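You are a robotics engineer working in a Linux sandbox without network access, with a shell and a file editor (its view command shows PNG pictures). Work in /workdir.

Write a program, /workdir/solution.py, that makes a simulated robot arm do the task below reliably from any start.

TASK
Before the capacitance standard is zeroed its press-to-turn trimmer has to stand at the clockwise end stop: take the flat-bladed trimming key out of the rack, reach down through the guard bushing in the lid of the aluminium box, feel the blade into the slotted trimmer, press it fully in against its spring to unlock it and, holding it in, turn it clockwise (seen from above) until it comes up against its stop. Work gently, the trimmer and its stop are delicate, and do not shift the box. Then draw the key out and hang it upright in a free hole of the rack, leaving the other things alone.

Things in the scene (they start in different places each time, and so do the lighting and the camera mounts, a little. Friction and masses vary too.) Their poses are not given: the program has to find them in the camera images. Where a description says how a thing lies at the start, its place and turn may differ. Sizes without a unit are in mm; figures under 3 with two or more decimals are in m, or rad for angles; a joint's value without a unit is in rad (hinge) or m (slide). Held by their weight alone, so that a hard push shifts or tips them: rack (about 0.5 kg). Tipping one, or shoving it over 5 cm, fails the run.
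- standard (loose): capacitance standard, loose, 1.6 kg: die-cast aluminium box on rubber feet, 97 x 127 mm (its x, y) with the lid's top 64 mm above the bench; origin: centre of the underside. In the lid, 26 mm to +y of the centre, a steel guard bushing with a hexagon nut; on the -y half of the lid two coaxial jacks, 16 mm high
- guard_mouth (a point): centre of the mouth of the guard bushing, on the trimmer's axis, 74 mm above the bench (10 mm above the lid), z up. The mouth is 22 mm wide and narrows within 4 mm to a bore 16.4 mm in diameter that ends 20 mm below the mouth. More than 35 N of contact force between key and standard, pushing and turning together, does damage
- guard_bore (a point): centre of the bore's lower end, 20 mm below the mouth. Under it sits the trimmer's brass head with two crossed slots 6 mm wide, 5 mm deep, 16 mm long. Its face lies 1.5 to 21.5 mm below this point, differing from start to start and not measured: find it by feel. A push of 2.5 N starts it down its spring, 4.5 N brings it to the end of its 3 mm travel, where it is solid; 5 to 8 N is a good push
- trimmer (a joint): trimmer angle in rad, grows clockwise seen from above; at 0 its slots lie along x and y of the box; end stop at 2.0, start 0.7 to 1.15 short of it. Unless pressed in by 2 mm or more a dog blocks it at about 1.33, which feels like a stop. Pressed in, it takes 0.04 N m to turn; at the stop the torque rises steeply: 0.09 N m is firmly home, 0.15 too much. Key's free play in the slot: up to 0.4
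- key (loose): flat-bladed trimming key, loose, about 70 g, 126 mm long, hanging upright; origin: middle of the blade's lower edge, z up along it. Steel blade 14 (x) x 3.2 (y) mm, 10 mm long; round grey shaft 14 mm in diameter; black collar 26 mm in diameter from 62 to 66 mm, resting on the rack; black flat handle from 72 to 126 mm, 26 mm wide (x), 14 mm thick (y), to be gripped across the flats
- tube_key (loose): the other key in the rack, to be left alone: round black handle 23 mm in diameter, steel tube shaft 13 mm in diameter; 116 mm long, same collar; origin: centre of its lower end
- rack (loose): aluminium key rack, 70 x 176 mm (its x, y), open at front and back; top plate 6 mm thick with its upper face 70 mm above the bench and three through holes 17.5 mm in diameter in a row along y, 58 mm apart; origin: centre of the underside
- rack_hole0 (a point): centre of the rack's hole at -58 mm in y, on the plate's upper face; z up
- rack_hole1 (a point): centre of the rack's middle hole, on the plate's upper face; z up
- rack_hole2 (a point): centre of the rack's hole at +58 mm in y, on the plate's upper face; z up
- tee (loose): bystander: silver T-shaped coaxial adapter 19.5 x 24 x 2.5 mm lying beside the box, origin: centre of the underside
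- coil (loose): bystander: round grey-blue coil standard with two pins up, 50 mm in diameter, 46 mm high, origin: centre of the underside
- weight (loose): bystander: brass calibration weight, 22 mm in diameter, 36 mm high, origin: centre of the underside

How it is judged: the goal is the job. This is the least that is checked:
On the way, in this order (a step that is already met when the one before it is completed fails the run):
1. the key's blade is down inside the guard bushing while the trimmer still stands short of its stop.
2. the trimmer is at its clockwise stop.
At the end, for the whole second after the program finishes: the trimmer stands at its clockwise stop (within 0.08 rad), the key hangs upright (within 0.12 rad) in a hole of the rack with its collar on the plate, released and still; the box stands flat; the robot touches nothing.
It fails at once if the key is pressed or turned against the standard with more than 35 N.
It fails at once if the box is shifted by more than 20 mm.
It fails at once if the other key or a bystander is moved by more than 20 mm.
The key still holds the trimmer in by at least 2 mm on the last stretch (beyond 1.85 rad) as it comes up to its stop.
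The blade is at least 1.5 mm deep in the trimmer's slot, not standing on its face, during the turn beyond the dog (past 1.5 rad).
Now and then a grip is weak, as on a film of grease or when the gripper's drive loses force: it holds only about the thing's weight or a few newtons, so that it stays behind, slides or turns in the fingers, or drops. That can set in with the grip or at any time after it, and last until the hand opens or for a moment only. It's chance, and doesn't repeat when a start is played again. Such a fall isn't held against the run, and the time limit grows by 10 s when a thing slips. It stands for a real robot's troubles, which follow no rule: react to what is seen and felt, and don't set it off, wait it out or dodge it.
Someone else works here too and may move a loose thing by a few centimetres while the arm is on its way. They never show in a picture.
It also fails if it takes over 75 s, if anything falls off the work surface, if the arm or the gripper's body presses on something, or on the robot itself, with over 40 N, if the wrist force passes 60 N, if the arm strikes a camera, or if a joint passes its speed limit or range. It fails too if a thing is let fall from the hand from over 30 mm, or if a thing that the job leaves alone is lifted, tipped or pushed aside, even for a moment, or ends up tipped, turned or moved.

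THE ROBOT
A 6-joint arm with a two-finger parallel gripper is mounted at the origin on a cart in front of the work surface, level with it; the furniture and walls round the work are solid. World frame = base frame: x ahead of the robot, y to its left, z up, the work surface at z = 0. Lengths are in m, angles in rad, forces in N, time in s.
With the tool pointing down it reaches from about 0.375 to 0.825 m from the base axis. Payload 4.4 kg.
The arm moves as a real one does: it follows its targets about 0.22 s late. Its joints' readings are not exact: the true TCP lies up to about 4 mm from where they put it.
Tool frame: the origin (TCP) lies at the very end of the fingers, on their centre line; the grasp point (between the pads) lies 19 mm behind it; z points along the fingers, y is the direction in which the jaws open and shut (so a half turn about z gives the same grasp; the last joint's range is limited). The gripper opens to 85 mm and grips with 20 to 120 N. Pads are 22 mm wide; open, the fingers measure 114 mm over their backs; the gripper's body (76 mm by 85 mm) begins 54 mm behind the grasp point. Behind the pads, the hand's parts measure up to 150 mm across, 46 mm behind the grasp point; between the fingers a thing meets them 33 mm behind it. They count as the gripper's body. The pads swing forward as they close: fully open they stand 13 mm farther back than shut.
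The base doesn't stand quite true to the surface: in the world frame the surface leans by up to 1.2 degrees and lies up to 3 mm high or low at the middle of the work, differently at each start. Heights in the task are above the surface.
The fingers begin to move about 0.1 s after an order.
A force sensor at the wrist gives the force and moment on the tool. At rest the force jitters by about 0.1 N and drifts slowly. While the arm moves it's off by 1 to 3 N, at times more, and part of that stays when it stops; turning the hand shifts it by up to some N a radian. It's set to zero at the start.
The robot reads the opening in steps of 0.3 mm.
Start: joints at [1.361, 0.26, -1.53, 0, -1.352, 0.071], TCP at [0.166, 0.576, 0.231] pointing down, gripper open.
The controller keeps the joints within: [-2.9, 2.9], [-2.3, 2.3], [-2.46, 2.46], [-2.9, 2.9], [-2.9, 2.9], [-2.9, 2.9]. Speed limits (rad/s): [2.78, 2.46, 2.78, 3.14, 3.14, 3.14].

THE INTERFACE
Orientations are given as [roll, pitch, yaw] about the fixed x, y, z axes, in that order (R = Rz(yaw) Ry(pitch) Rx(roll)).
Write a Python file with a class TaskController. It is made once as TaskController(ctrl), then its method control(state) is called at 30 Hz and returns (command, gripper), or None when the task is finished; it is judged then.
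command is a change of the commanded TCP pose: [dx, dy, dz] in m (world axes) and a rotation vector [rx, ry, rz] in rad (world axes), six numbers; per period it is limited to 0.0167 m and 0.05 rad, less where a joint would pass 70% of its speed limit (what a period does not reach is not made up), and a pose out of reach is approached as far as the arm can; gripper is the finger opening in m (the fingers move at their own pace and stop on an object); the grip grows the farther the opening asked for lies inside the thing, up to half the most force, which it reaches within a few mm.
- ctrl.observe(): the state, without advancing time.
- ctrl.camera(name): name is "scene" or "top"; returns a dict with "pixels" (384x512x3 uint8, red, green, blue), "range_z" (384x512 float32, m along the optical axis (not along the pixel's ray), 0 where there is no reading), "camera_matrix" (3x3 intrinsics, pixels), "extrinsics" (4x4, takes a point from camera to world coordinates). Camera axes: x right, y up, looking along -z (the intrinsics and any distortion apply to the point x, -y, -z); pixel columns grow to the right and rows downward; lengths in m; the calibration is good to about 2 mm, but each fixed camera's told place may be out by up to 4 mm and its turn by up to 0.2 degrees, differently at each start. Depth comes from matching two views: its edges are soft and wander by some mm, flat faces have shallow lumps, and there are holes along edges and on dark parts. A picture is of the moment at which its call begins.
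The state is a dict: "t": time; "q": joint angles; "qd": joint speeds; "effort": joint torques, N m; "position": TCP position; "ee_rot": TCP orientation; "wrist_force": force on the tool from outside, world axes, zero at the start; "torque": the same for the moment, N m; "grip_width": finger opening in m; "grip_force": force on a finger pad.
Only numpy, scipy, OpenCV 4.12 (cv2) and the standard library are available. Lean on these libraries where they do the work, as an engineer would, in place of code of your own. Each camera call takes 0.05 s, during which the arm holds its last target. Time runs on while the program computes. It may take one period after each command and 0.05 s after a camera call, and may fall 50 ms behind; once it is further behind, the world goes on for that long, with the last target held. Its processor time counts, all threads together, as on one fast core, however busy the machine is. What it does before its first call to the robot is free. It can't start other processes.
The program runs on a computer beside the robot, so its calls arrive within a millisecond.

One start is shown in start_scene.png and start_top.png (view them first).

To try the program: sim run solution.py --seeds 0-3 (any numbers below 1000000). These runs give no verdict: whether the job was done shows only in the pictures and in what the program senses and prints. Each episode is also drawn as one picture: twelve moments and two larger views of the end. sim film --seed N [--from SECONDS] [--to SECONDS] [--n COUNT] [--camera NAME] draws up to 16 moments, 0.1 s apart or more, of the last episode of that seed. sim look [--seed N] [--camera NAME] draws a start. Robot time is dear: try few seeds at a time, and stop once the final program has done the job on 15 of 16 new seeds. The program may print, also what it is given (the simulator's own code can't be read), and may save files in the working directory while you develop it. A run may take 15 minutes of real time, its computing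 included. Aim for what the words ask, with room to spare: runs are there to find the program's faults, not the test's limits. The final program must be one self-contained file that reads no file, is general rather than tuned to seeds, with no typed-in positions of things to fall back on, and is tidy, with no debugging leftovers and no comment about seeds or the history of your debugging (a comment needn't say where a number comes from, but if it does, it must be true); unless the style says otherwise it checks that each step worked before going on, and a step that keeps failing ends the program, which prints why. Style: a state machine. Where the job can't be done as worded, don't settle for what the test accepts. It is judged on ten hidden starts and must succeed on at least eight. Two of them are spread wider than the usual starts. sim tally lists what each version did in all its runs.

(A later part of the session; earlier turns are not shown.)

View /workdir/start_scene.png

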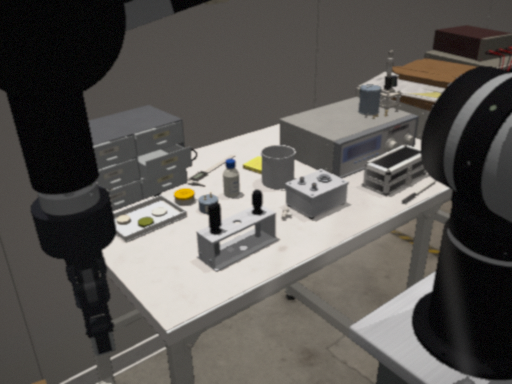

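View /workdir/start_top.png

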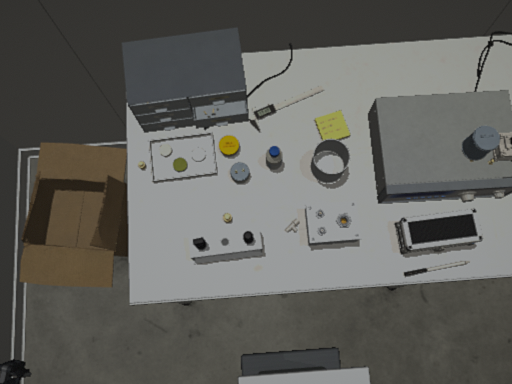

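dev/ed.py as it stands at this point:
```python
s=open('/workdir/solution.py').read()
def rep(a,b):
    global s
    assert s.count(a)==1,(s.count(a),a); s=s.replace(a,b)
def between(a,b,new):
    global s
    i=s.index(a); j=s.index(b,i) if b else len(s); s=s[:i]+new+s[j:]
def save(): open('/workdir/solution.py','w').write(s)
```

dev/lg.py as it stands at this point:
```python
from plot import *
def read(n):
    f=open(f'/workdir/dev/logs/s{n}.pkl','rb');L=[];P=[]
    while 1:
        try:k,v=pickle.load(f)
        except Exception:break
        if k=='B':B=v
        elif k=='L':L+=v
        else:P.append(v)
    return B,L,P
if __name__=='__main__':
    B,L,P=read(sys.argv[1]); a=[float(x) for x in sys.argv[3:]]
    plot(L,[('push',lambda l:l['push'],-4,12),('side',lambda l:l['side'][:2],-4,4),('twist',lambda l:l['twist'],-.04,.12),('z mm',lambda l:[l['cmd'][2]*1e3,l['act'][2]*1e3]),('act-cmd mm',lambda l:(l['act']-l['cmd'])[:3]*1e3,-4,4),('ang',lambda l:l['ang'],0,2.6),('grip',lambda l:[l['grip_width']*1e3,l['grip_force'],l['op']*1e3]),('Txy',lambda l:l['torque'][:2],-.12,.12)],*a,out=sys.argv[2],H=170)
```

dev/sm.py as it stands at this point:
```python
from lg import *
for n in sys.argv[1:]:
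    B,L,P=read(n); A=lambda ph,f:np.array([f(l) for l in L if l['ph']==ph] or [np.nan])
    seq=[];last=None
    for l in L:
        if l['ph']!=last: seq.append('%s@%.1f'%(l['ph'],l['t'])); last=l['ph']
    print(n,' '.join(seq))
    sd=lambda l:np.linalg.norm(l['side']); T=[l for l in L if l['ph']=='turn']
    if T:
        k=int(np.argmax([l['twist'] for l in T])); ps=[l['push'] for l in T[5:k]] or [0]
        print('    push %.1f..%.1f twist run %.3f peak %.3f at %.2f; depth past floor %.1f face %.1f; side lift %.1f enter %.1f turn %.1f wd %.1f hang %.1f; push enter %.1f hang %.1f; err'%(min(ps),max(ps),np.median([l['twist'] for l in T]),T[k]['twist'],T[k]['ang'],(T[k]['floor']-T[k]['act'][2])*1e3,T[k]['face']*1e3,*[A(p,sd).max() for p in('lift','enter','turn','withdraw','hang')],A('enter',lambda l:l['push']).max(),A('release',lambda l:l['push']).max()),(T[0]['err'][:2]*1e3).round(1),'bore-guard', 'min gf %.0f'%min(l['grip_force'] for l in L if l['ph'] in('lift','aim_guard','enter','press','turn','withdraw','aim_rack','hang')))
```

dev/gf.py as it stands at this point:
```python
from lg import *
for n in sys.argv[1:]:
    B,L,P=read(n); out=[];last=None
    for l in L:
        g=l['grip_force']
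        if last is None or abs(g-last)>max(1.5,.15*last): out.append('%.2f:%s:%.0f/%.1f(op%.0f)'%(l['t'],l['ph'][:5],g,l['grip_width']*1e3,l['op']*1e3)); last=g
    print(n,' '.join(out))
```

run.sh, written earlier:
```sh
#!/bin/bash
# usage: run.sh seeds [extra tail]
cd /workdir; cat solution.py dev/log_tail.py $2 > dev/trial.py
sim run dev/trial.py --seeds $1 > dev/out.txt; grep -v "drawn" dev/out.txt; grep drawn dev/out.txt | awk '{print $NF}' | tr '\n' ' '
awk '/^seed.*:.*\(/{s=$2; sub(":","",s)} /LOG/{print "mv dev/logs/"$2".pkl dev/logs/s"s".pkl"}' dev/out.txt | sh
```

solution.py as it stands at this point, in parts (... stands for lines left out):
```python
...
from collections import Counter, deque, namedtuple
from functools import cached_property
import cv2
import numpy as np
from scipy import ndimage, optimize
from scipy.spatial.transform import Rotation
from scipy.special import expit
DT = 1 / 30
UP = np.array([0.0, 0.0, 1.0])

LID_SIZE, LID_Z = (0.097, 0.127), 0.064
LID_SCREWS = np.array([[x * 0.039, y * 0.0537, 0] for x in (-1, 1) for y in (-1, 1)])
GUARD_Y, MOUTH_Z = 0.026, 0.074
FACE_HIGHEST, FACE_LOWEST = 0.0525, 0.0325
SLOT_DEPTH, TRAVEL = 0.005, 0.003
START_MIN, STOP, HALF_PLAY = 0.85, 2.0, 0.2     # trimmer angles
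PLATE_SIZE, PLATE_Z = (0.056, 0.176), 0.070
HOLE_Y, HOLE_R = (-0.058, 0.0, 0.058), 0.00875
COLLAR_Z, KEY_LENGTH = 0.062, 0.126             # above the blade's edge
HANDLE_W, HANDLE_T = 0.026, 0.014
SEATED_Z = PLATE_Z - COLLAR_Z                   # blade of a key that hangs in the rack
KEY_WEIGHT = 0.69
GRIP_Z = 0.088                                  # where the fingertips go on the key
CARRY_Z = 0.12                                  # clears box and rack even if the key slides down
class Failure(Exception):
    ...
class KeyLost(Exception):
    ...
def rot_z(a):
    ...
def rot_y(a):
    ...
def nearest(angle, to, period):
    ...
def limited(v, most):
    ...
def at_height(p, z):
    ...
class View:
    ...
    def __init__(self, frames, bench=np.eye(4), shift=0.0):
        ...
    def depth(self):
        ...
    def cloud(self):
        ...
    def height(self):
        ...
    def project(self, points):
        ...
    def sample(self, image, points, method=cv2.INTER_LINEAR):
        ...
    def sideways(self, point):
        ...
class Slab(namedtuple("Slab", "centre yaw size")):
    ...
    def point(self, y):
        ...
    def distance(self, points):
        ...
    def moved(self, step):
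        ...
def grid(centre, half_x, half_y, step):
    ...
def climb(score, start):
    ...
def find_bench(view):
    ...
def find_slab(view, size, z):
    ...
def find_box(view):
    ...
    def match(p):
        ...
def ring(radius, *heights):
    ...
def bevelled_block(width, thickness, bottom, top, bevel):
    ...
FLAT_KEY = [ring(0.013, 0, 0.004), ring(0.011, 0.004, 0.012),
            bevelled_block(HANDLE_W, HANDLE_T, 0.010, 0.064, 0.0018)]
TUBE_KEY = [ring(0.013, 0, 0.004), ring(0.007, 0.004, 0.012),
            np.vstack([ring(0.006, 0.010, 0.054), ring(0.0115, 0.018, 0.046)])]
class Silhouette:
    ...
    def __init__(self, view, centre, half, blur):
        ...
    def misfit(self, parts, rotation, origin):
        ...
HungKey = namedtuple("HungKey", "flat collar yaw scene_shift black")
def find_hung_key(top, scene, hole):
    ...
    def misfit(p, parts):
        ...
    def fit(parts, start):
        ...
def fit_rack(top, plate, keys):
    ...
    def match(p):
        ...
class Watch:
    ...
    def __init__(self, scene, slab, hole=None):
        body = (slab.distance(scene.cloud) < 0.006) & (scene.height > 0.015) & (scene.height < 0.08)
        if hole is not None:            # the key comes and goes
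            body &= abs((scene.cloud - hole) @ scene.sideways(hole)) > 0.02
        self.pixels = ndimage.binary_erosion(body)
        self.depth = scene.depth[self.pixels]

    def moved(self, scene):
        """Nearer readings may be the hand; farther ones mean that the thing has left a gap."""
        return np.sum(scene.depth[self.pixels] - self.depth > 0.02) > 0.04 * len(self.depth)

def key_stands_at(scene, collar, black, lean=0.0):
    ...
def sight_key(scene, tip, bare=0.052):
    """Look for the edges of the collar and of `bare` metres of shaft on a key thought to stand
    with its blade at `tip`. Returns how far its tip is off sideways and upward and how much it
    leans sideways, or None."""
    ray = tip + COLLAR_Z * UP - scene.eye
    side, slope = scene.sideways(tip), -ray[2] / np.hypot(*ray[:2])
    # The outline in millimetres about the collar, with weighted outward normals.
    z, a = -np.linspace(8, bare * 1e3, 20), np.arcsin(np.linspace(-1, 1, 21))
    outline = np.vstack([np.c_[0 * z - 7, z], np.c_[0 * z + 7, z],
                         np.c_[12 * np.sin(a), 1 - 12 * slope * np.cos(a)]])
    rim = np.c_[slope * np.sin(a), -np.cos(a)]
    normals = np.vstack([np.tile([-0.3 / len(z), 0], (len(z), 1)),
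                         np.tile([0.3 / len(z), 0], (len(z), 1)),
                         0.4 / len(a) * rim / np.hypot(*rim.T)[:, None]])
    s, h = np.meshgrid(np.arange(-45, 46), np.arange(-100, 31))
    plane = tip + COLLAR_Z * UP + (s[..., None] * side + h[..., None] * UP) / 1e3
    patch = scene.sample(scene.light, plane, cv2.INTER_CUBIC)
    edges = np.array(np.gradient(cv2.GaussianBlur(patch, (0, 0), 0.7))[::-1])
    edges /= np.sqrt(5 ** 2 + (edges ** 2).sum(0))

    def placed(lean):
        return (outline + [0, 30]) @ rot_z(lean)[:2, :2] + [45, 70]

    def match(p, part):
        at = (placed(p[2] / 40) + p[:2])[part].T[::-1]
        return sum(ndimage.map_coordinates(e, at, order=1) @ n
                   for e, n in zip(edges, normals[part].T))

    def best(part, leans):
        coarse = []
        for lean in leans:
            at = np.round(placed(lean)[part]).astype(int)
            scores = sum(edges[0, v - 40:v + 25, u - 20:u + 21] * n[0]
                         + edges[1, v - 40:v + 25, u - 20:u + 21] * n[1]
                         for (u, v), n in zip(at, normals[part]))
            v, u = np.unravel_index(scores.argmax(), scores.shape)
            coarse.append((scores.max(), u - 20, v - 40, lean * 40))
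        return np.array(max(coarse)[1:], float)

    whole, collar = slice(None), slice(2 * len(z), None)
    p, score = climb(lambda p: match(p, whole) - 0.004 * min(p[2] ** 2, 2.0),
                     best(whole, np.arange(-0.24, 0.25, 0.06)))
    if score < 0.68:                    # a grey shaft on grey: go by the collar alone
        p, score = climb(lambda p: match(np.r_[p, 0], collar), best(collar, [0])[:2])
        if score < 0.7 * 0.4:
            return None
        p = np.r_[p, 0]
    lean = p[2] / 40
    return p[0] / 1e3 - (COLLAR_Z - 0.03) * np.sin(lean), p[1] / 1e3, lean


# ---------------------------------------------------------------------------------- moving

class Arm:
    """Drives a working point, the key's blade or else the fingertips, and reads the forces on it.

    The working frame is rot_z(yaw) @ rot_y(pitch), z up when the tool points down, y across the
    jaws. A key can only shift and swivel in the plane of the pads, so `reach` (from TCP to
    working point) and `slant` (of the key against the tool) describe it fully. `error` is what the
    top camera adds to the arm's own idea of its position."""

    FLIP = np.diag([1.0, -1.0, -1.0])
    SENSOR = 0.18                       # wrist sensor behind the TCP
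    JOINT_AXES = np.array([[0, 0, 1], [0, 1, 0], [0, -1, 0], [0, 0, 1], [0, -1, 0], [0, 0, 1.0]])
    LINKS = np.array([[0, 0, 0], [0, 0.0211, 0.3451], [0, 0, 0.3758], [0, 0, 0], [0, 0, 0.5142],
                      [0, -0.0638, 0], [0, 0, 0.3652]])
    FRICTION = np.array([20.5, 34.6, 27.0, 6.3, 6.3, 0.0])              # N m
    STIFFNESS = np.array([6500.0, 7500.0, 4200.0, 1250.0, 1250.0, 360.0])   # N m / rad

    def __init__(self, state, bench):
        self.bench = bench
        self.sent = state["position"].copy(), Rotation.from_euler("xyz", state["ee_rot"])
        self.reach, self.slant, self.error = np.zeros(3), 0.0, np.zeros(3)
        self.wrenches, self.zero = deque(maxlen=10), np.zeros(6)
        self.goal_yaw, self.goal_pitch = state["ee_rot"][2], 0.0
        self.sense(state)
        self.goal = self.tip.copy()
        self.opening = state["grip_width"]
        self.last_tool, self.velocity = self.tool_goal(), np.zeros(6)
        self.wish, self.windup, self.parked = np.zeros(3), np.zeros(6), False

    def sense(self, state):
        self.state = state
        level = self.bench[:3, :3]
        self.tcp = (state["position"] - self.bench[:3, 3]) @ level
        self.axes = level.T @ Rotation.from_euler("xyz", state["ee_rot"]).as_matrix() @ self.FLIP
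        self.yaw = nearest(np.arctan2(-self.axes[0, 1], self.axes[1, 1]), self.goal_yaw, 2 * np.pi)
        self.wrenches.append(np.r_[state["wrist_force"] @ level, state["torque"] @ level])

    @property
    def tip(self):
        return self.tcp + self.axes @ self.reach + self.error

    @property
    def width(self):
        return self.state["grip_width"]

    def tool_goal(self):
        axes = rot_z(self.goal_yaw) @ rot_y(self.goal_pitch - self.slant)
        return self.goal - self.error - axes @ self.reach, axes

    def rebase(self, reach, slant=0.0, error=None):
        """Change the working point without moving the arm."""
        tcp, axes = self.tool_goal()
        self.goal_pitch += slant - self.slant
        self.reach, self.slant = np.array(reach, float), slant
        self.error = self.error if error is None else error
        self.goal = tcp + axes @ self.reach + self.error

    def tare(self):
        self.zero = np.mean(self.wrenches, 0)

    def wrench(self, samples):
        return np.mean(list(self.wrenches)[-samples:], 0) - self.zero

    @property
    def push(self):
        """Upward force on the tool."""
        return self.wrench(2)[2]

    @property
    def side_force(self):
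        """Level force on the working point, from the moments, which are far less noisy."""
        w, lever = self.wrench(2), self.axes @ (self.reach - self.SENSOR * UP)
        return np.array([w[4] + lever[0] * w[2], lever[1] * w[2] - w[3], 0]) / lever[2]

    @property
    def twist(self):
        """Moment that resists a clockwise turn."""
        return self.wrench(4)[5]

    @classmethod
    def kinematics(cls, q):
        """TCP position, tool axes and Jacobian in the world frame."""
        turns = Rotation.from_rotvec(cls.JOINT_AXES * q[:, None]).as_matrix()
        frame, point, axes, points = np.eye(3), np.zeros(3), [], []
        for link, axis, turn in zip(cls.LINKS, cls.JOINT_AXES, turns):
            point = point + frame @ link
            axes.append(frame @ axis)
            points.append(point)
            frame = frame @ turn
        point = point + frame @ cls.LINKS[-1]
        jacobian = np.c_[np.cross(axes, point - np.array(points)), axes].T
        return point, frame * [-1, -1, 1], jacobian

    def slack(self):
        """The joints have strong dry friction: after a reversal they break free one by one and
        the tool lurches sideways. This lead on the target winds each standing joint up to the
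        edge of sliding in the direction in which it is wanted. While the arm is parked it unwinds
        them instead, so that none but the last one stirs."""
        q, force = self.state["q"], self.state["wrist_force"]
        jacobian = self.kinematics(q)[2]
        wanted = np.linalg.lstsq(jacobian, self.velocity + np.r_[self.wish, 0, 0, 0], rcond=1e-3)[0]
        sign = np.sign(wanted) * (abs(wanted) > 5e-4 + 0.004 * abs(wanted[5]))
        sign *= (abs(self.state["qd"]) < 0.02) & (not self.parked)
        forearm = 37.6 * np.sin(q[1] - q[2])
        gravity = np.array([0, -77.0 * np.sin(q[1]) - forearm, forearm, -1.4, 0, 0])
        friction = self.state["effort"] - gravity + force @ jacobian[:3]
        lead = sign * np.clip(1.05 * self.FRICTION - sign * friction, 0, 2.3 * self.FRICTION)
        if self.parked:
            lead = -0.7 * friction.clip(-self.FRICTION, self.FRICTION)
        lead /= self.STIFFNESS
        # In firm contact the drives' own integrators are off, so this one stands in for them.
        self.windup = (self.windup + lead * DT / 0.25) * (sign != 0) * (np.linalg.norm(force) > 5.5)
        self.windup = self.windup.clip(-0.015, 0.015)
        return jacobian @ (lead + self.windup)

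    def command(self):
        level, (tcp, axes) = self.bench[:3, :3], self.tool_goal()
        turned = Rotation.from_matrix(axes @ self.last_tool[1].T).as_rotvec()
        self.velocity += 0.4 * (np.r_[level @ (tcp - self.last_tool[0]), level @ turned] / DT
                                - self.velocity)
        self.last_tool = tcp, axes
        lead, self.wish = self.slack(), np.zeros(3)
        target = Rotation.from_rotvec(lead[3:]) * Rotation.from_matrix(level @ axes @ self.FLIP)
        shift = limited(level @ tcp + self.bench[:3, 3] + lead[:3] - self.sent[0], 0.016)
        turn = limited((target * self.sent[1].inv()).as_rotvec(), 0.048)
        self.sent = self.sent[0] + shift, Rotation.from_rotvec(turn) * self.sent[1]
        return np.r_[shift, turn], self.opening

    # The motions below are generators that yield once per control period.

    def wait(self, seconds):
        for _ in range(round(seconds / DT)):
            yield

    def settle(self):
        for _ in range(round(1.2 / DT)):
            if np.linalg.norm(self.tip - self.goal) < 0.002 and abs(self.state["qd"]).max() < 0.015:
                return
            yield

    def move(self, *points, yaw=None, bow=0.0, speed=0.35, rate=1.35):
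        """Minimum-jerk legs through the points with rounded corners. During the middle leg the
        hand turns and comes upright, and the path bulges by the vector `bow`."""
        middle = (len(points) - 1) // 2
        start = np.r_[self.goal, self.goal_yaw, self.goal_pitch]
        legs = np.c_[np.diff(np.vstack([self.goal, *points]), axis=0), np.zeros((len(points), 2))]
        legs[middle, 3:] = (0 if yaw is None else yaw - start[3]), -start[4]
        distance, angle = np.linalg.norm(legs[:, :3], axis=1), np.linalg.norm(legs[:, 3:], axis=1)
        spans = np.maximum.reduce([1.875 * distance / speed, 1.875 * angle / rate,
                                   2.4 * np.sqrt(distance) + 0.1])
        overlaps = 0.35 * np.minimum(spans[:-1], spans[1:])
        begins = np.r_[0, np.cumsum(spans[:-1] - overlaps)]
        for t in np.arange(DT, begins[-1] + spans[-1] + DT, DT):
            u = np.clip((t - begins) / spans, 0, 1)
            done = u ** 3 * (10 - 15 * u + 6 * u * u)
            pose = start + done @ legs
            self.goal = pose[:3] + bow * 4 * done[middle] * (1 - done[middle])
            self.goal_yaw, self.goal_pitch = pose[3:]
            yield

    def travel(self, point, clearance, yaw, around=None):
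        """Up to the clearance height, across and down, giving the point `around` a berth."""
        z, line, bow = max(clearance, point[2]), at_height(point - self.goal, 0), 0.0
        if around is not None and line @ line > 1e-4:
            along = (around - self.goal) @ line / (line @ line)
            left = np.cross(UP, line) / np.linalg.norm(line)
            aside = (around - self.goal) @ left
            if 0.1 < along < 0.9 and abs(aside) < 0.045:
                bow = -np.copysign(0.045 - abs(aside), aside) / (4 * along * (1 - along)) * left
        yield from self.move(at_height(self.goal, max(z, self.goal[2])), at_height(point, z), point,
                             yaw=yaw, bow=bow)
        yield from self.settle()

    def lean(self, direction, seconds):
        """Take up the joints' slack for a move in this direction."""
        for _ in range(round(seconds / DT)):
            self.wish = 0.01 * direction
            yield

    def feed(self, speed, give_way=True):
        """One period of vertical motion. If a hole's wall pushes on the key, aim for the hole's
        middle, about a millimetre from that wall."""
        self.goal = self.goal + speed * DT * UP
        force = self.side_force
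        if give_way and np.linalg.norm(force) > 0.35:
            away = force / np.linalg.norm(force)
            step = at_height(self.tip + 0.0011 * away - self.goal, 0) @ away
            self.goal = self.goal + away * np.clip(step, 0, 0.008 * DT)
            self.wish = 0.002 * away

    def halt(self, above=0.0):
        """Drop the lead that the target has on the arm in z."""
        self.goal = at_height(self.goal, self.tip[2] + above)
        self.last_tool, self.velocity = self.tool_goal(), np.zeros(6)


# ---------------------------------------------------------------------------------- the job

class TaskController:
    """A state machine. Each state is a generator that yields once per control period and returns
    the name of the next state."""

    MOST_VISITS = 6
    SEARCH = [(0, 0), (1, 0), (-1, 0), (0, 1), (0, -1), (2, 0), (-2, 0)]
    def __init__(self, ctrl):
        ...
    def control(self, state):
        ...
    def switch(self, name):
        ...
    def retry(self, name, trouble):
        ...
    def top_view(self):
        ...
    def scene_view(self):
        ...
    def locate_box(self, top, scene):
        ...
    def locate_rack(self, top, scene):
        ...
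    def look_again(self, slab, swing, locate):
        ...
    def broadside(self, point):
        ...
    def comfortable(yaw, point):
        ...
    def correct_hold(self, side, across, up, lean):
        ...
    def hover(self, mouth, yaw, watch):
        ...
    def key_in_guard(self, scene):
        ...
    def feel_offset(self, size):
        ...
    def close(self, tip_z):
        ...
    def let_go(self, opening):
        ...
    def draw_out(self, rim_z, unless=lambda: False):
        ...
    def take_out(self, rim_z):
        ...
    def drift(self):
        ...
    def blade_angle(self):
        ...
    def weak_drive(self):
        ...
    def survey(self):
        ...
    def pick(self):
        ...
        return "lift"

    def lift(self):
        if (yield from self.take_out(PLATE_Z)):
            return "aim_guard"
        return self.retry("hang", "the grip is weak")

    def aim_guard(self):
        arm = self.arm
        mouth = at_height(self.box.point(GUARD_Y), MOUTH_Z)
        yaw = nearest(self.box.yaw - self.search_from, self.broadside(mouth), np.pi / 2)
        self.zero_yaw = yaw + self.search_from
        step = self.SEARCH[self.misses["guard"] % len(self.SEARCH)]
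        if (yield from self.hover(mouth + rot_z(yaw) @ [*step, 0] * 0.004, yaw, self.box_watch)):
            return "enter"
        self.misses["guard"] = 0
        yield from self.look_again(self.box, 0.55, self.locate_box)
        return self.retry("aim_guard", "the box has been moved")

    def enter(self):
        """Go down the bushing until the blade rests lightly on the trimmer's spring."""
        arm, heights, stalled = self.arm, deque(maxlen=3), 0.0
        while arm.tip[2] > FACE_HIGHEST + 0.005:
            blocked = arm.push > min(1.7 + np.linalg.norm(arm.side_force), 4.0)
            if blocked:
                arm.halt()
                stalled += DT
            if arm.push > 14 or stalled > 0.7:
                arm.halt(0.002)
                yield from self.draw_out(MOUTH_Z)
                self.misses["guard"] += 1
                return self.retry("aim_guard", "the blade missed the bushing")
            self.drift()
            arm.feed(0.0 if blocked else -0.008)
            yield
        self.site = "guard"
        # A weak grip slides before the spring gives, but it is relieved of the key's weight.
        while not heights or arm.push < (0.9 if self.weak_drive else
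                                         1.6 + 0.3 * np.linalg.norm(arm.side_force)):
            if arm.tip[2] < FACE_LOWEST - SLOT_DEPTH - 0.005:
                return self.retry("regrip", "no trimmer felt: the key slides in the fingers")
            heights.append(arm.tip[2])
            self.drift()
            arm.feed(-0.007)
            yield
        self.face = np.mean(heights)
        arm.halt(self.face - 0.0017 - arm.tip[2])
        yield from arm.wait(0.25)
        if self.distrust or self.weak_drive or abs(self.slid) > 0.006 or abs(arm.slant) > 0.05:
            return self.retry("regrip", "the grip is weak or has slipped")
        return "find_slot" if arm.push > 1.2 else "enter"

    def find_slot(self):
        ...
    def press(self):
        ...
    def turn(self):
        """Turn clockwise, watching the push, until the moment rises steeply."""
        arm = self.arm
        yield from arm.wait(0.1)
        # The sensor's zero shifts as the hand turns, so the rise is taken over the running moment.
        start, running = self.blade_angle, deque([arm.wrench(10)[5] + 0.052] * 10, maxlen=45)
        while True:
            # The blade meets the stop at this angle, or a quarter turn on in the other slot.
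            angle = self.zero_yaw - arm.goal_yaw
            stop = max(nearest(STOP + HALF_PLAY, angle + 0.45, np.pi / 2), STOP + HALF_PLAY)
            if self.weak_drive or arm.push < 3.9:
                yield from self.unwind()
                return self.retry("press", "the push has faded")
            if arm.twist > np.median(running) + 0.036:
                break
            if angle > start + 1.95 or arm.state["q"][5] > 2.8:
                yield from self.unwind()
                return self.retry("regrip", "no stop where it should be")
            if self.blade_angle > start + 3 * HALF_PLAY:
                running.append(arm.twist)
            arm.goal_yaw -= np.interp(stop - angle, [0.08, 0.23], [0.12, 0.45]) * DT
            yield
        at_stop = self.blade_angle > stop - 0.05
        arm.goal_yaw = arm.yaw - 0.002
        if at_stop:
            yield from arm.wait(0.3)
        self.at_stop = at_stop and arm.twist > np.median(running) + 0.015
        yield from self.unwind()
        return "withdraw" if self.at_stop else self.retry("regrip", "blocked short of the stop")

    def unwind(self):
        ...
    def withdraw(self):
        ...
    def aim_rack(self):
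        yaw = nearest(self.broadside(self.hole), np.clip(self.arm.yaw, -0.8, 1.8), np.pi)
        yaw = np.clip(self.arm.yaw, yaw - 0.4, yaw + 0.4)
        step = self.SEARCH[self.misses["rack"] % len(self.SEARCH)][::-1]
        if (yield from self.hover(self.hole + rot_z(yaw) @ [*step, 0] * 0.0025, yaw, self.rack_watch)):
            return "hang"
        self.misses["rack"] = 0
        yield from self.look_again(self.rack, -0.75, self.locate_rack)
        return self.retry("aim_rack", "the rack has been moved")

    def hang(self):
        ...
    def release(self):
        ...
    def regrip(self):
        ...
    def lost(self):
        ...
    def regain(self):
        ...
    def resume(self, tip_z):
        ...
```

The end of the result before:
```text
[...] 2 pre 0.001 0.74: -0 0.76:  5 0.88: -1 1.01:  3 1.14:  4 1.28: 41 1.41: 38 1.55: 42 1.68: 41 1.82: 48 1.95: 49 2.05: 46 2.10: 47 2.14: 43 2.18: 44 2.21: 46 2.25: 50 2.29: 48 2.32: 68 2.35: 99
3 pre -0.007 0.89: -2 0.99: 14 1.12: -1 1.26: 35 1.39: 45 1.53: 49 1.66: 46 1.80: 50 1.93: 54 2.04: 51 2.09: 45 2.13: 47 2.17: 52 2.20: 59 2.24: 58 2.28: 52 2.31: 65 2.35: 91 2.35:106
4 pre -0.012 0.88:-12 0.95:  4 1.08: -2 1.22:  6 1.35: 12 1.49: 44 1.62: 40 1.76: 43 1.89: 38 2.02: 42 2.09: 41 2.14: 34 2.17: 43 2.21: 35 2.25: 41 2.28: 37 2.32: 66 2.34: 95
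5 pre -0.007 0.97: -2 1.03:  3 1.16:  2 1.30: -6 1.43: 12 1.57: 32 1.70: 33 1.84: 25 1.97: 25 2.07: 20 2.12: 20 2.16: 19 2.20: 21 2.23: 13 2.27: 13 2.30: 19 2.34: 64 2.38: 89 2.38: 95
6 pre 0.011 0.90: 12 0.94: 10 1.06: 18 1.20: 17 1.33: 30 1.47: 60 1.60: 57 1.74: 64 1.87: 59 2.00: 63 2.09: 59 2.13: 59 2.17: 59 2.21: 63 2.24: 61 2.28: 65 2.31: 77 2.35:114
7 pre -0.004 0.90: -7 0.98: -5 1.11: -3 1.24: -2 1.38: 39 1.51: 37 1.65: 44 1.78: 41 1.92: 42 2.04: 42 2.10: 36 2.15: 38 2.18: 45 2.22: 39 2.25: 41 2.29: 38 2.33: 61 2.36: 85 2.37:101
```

```bash
cd /workdir/dev; python3 - <<'E'
from ed import *
rep('0.85, 2.0, 0.2     # trimmer angles','0.85, 2.0, 0.3     # trimmer angles; the blade\'s play to either side')
rep('deque([arm.wrench(10)[5] + 0.052] * 10, maxlen=45)','deque([max(arm.twist, -0.01) + 0.052] * 10, maxlen=45)')
rep('angle + 0.45, np.pi / 2)','angle + 0.5, np.pi / 2)')
rep('start + 3 * HALF_PLAY','start + 2 * HALF_PLAY')
rep('[0.08, 0.23], [0.12, 0.45]','[0.1, 0.25], [0.12, 0.45]')
rep('stop - 0.05','stop - 0.12')
rep('start + 1.95','start + 2.0')
rep('''        self.depth = scene.depth[self.pixels]

    def moved(self, scene):
        """Nearer readings may be the hand; farther ones mean that the thing has left a gap."""
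        return np.sum(scene.depth[self.pixels] - self.depth > 0.02) > 0.04 * len(self.depth)
''','''        self.depth, self.low = scene.depth[self.pixels], scene.height[self.pixels] < 0.05

    def moved(self, scene):
        """Has it left a gap, or have its lower walls, which the key never hides, come nearer?"""
        change = scene.depth[self.pixels] - self.depth
        changed = (change > 0.02) | (self.low & (change < -0.015) & (change > -0.06))
        return changed.sum() > 0.05 * len(change)
''')
between('    def aim_guard(','    def enter(','''    def aim_guard(self):
        mouth = at_height(self.box.point(GUARD_Y), MOUTH_Z)
        yaw = nearest(self.box.yaw - self.search_from, self.broadside(mouth), np.pi / 2)
        self.zero_yaw = yaw + self.search_from
        aside = 0.004 * rot_z(yaw) @ self.SEARCH[self.misses["guard"] % len(self.SEARCH)]
        if (yield from self.hover(mouth + aside, yaw, self.box_watch)):
            return "enter"
        self.misses["guard"] = 0
        yield from self.look_again(self.box, 0.55, self.locate_box)
        return self.retry("aim_guard", "the box has been moved")

''')
rep('''        step = self.SEARCH[self.misses["rack"] % len(self.SEARCH)][::-1]
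        if (yield from self.hover(self.hole + rot_z(yaw) @ [*step, 0] * 0.0025, yaw, self.rack_watch)):''','''        aside = 0.0025 * rot_z(yaw) @ self.SEARCH[self.misses["rack"] % len(self.SEARCH)]
        if (yield from self.hover(self.hole + aside, yaw, self.rack_watch)):''')
rep('''    SEARCH = [(0, 0), (1, 0), (-1, 0), (0, 1), (0, -1), (2, 0), (-2, 0)]''','''    # Where to try after missing a hole: first along the line of sight, which is seen worst.
    SEARCH = [(0, 0, 0), (0, 1, 0), (0, -1, 0), (1, 0, 0), (-1, 0, 0)]''')
save()
E
cat > t9.py <<'E'
from lg import *
sys.path.insert(0,'/workdir')
from solution import *
def frac(w,sc):
    c=sc.depth[w.pixels]-w.depth; return np.mean((c>.02)|(w.low&(c<-.015)&(c>-.06)))
for n in sys.argv[1:]:
    B,L,P=read(n); top=View([p[4] for p in P[:3]],B); sc=View([P[3][4]],B); pl=find_slab(top,PLATE_SIZE,PLATE_Z); keys=[find_hung_key(top,sc,pl.point(y)) for y in HOLE_Y]
    k=[k for k in keys if k and k.flat][0]; box=find_box(top); rack=fit_rack(top,pl,keys); wb=Watch(sc,box); wr=Watch(sc,rack,k.collar)
    print(n,len(wb.depth),len(wr.depth),' '.join('%s %.3f'%(p[0],frac(wb if p[0]=='aim_guard' else wr,View([p[4]],B))) for p in P if p[0] in('pick','aim_guard','aim_rack') and p[1]=='scene'),end=' | shifted 20mm: ')
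    # synthetic move of the box: splat its points, background far
    for w,slab in((wb,box),(wr,rack)):
      fs=[]
      for a in np.arange(8)*np.pi/4:
        m=(slab.distance(sc.cloud)<.01)&(sc.height>.005)&(sc.height<.085); p=sc.cloud[m]+[.02*np.cos(a),.02*np.sin(a),0]; uv=sc.project(p); d=np.full(sc.depth.shape,3.); z=-((p-sc.eye)@sc.axes)[:,2]
        for f in(np.floor,np.ceil):
          for g in(np.floor,np.ceil): np.minimum.at(d,(f(uv[:,1]).astype(int),g(uv[:,0]).astype(int)),z)
        class S: depth=d
        fs.append(frac(w,S))
      print('%.2f'%min(fs),end=' ')
    t2=[p[4] for p in P if p[1]=='top'][3:6]
    if t2:
        t2=View(t2,B); p2=find_slab(t2,PLATE_SIZE,PLATE_Z); k2=[find_hung_key(t2,View([[p for p in P if p[1]=='scene'][-1][4]],B),p2.point(y)) for y in HOLE_Y]; r2=fit_rack(t2,p2,k2)
        print('re-found hole err',min((((r2.point(y)-k.collar)[:2]*1e3).round(1) for y in HOLE_Y),key=np.linalg.norm),'depth only',min((((p2.point(y)-k.collar)[:2]*1e3).round(1) for y in HOLE_Y),key=np.linalg.norm),end='')
    print()
E
python3 t9.py 0 1 2 3 4 5 6 7 d7 d8 d9 d10; ./run.sh 12-15; python3 sm.py 12 13 14 15;  python3 gf.py 12 13 14 15| cut -c1-300
```

```text
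0 997 745 pick 0.038 aim_guard 0.014 aim_rack 0.039 | shifted 20mm: 0.07 0.26 
1 1739 1150 pick 0.022 aim_guard 0.002 aim_rack 0.041 | shifted 20mm: 0.24 0.22 
2 1612 933 pick 0.021 aim_guard 0.009 aim_rack 0.032 | shifted 20mm: 0.14 0.23 
3 1607 1072 pick 0.017 aim_guard 0.013 aim_rack 0.017 | shifted 20mm: 0.19 0.27 
4 1943 914 pick 0.048 aim_guard 0.009 aim_guard 0.015 aim_guard 0.011 aim_rack 0.015 | shifted 20mm: 0.12 0.21 
5 2033 1187 pick 0.024 aim_guard 0.001 aim_rack 0.010 | shifted 20mm: 0.21 0.29 
6 1914 1014 pick 0.020 aim_guard 0.016 aim_rack 0.032 | shifted 20mm: 0.12 0.25 
7 1060 1026 pick 0.012 aim_guard 0.012 aim_rack 0.028 | shifted 20mm: 0.12 0.29 
d7 1209 1075 pick 0.047 | shifted 20mm: 0.14 0.28 re-found hole err [0. 0.] depth only [-1.  -1.4]
d8 932 1006 pick 0.022 | shifted 20mm: 0.12 0.23 re-found hole err [-1.2  1. ] depth only [-2.8  0.1]
d9 1577 935 pick 0.022 | shifted 20mm: 0.19 0.26 re-found hole err [-2.1 -0.5] depth only [-1.2 -0.4]
d10 1473 1036 pick 0.021 | shifted 20mm: 0.18 0.30 re-found hole err [-0.4 -0.7] depth only [-2.2 -1. ]
seed 12: ran (46.82 s, 0.75 s of it while the program computed)
  peaks (forces smoothed over 0.04 s; joint_speed as a share of its limit): {'wrist_N': 10.7, 'joint_speed': 0.54}
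  printed:
    LOG r72739
       sight 0.0 0.5 -0.001
       sight -1.0 2.6 0.000
       sight -1.0 1.9 0.001
       sight 0.7 0.6 -0.000
    Done: the trimmer is at its stop and the key hangs in the rack.
seed 13: ran (50.08 s, 0.78 s of it while the program computed)
  peaks (forces smoothed over 0.04 s; joint_speed as a share of its limit): {'wrist_N': 16.73, 'joint_speed': 0.49}
  printed:
    LOG r104257
       sight 1.9 -0.8 0.003
       sight 1.4 0.4 0.000
    29.4 s, turn: the push has faded
       sight -1.0 0.0 0.000
       sight -0.2 -0.2 0.005
    Done: the trimmer is at its stop and the key hangs in the rack.
seed 14: ran (47.04 s, 0.68 s of it while the program computed)
  peaks (forces smoothed over 0.04 s; joint_speed as a share of its limit): {'wrist_N': 11.4, 'joint_speed': 0.61}
  printed:
    LOG r20197
       sight 1.0 -0.1 0.003
       sight -1.0 -1.4 0.001
       sight -1.0 -1.7 -0.000
       sight 0.3 -1.4 0.002
    Done: the trimmer is at its stop and the key hangs in the rack.
seed 15: ran (56.07 s, 0.37 s of it while the program computed)
  peaks (forces smoothed over 0.04 s; joint_speed as a share of its limit): {'wrist_N': 12.11, 'joint_speed': 0.42}
  printed:
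    LOG r493
       sight 1.0 -1.0 0.000
       sight -0.6 -1.4 0.000
       sight 5.0 -29.6 -0.182
    34.7 s, withdraw: the grip is weak
    40.8 s, enter: no trimmer felt: the key slides in the fingers
       sight -0.7 1.0 -0.002
       sight -0.8 -0.9 0.000
       sight 1.0 -0.9 -0.000
    Done: the trimmer is at its stop and the key hangs in the rack.
4 run
/workdir/pics/film_43_12.png /workdir/pics/film_43_13.png /workdir/pics/film_43_14.png /workdir/pics/film_43_15.png 12 pick@0.0 lift@12.0 aim_guard@13.9 enter@17.2 find_slot@23.9 press@25.4 turn@27.8 withdraw@33.1 aim_rack@35.4 hang@38.3 release@43.8 done@45.5
    push 6.5..8.5 twist run 0.045 peak 0.105 at 2.35; depth past floor 3.1 face 37.1; side lift 0.9 enter 1.2 turn 6.2 wd 0.7 hang 0.1; push enter 2.9 hang 12.7; err [-1.2  6. ] bore-guard min gf 58
13 pick@0.0 lift@12.1 aim_guard@14.1 enter@17.5 find_slot@24.6 press@25.8 turn@27.8 press@29.4 turn@30.4 withdraw@35.9 aim_rack@38.3 hang@41.7 release@47.1 done@48.7
    push 3.4..16.4 twist run 0.031 peak 0.086 at 2.35; depth past floor 3.2 face 34.5; side lift 0.1 enter 0.5 turn 7.2 wd 1.7 hang 0.1; push enter 3.2 hang 12.5; err [0.6 2.5] bore-guard min gf 60
14 pick@0.0 lift@10.9 aim_guard@12.9 enter@16.3 find_slot@23.5 press@25.1 turn@27.5 withdraw@32.7 aim_rack@35.1 hang@38.6 release@44.1 done@45.7
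    push 7.0..9.1 twist run 0.051 peak 0.104 at 2.35; depth past floor 3.0 face 33.0; side lift 0.1 enter 0.6 turn 8.2 wd 1.5 hang 0.3; push enter 3.2 hang 13.3; err [-3.   7.4] bore-guard min gf 58
15 pick@0.0 lift@11.7 aim_guard@13.7 enter@17.7 find_slot@22.7 press@23.4 turn@25.9 withdraw@31.8 enter@34.7 regrip@40.8 withdraw@42.6 aim_rack@44.6 hang@47.6 release@53.1 done@54.7
    push 6.3..8.2 twist run 0.040 peak 0.089 at 2.34; depth past floor 3.0 face 48.9; side lift 0.3 enter 0.4 turn 4.1 wd 2.5 hang 0.1; push enter 3.2 hang 14.1; err [-1.3  5.5] bore-guard min gf 58
12 0.00:pick:0/85.5(op60) 11.60:pick:40/13.7(op7) 11.63:pick:58/13.4(op6) 43.97:relea:0/16.8(op44)
13 0.00:pick:0/85.5(op60) 11.73:pick:12/13.7(op8) 11.77:pick:51/13.4(op7) 11.80:pick:60/13.1(op6) 47.27:relea:0/16.8(op44)
14 0.00:pick:0/85.5(op60) 10.56:pick:39/13.7(op7) 10.59:pick:58/13.4(op6) 44.19:relea:0/16.8(op44)
15 0.00:pick:0/85.5(op60) 11.32:pick:43/13.4(op7) 11.35:pick:58/13.1(op6) 40.97:regri:0/16.8(op22) 42.25:regri:38/13.4(op7) 42.28:regri:59/13.1(op6) 53.22:relea:0/16.8(op44)
```

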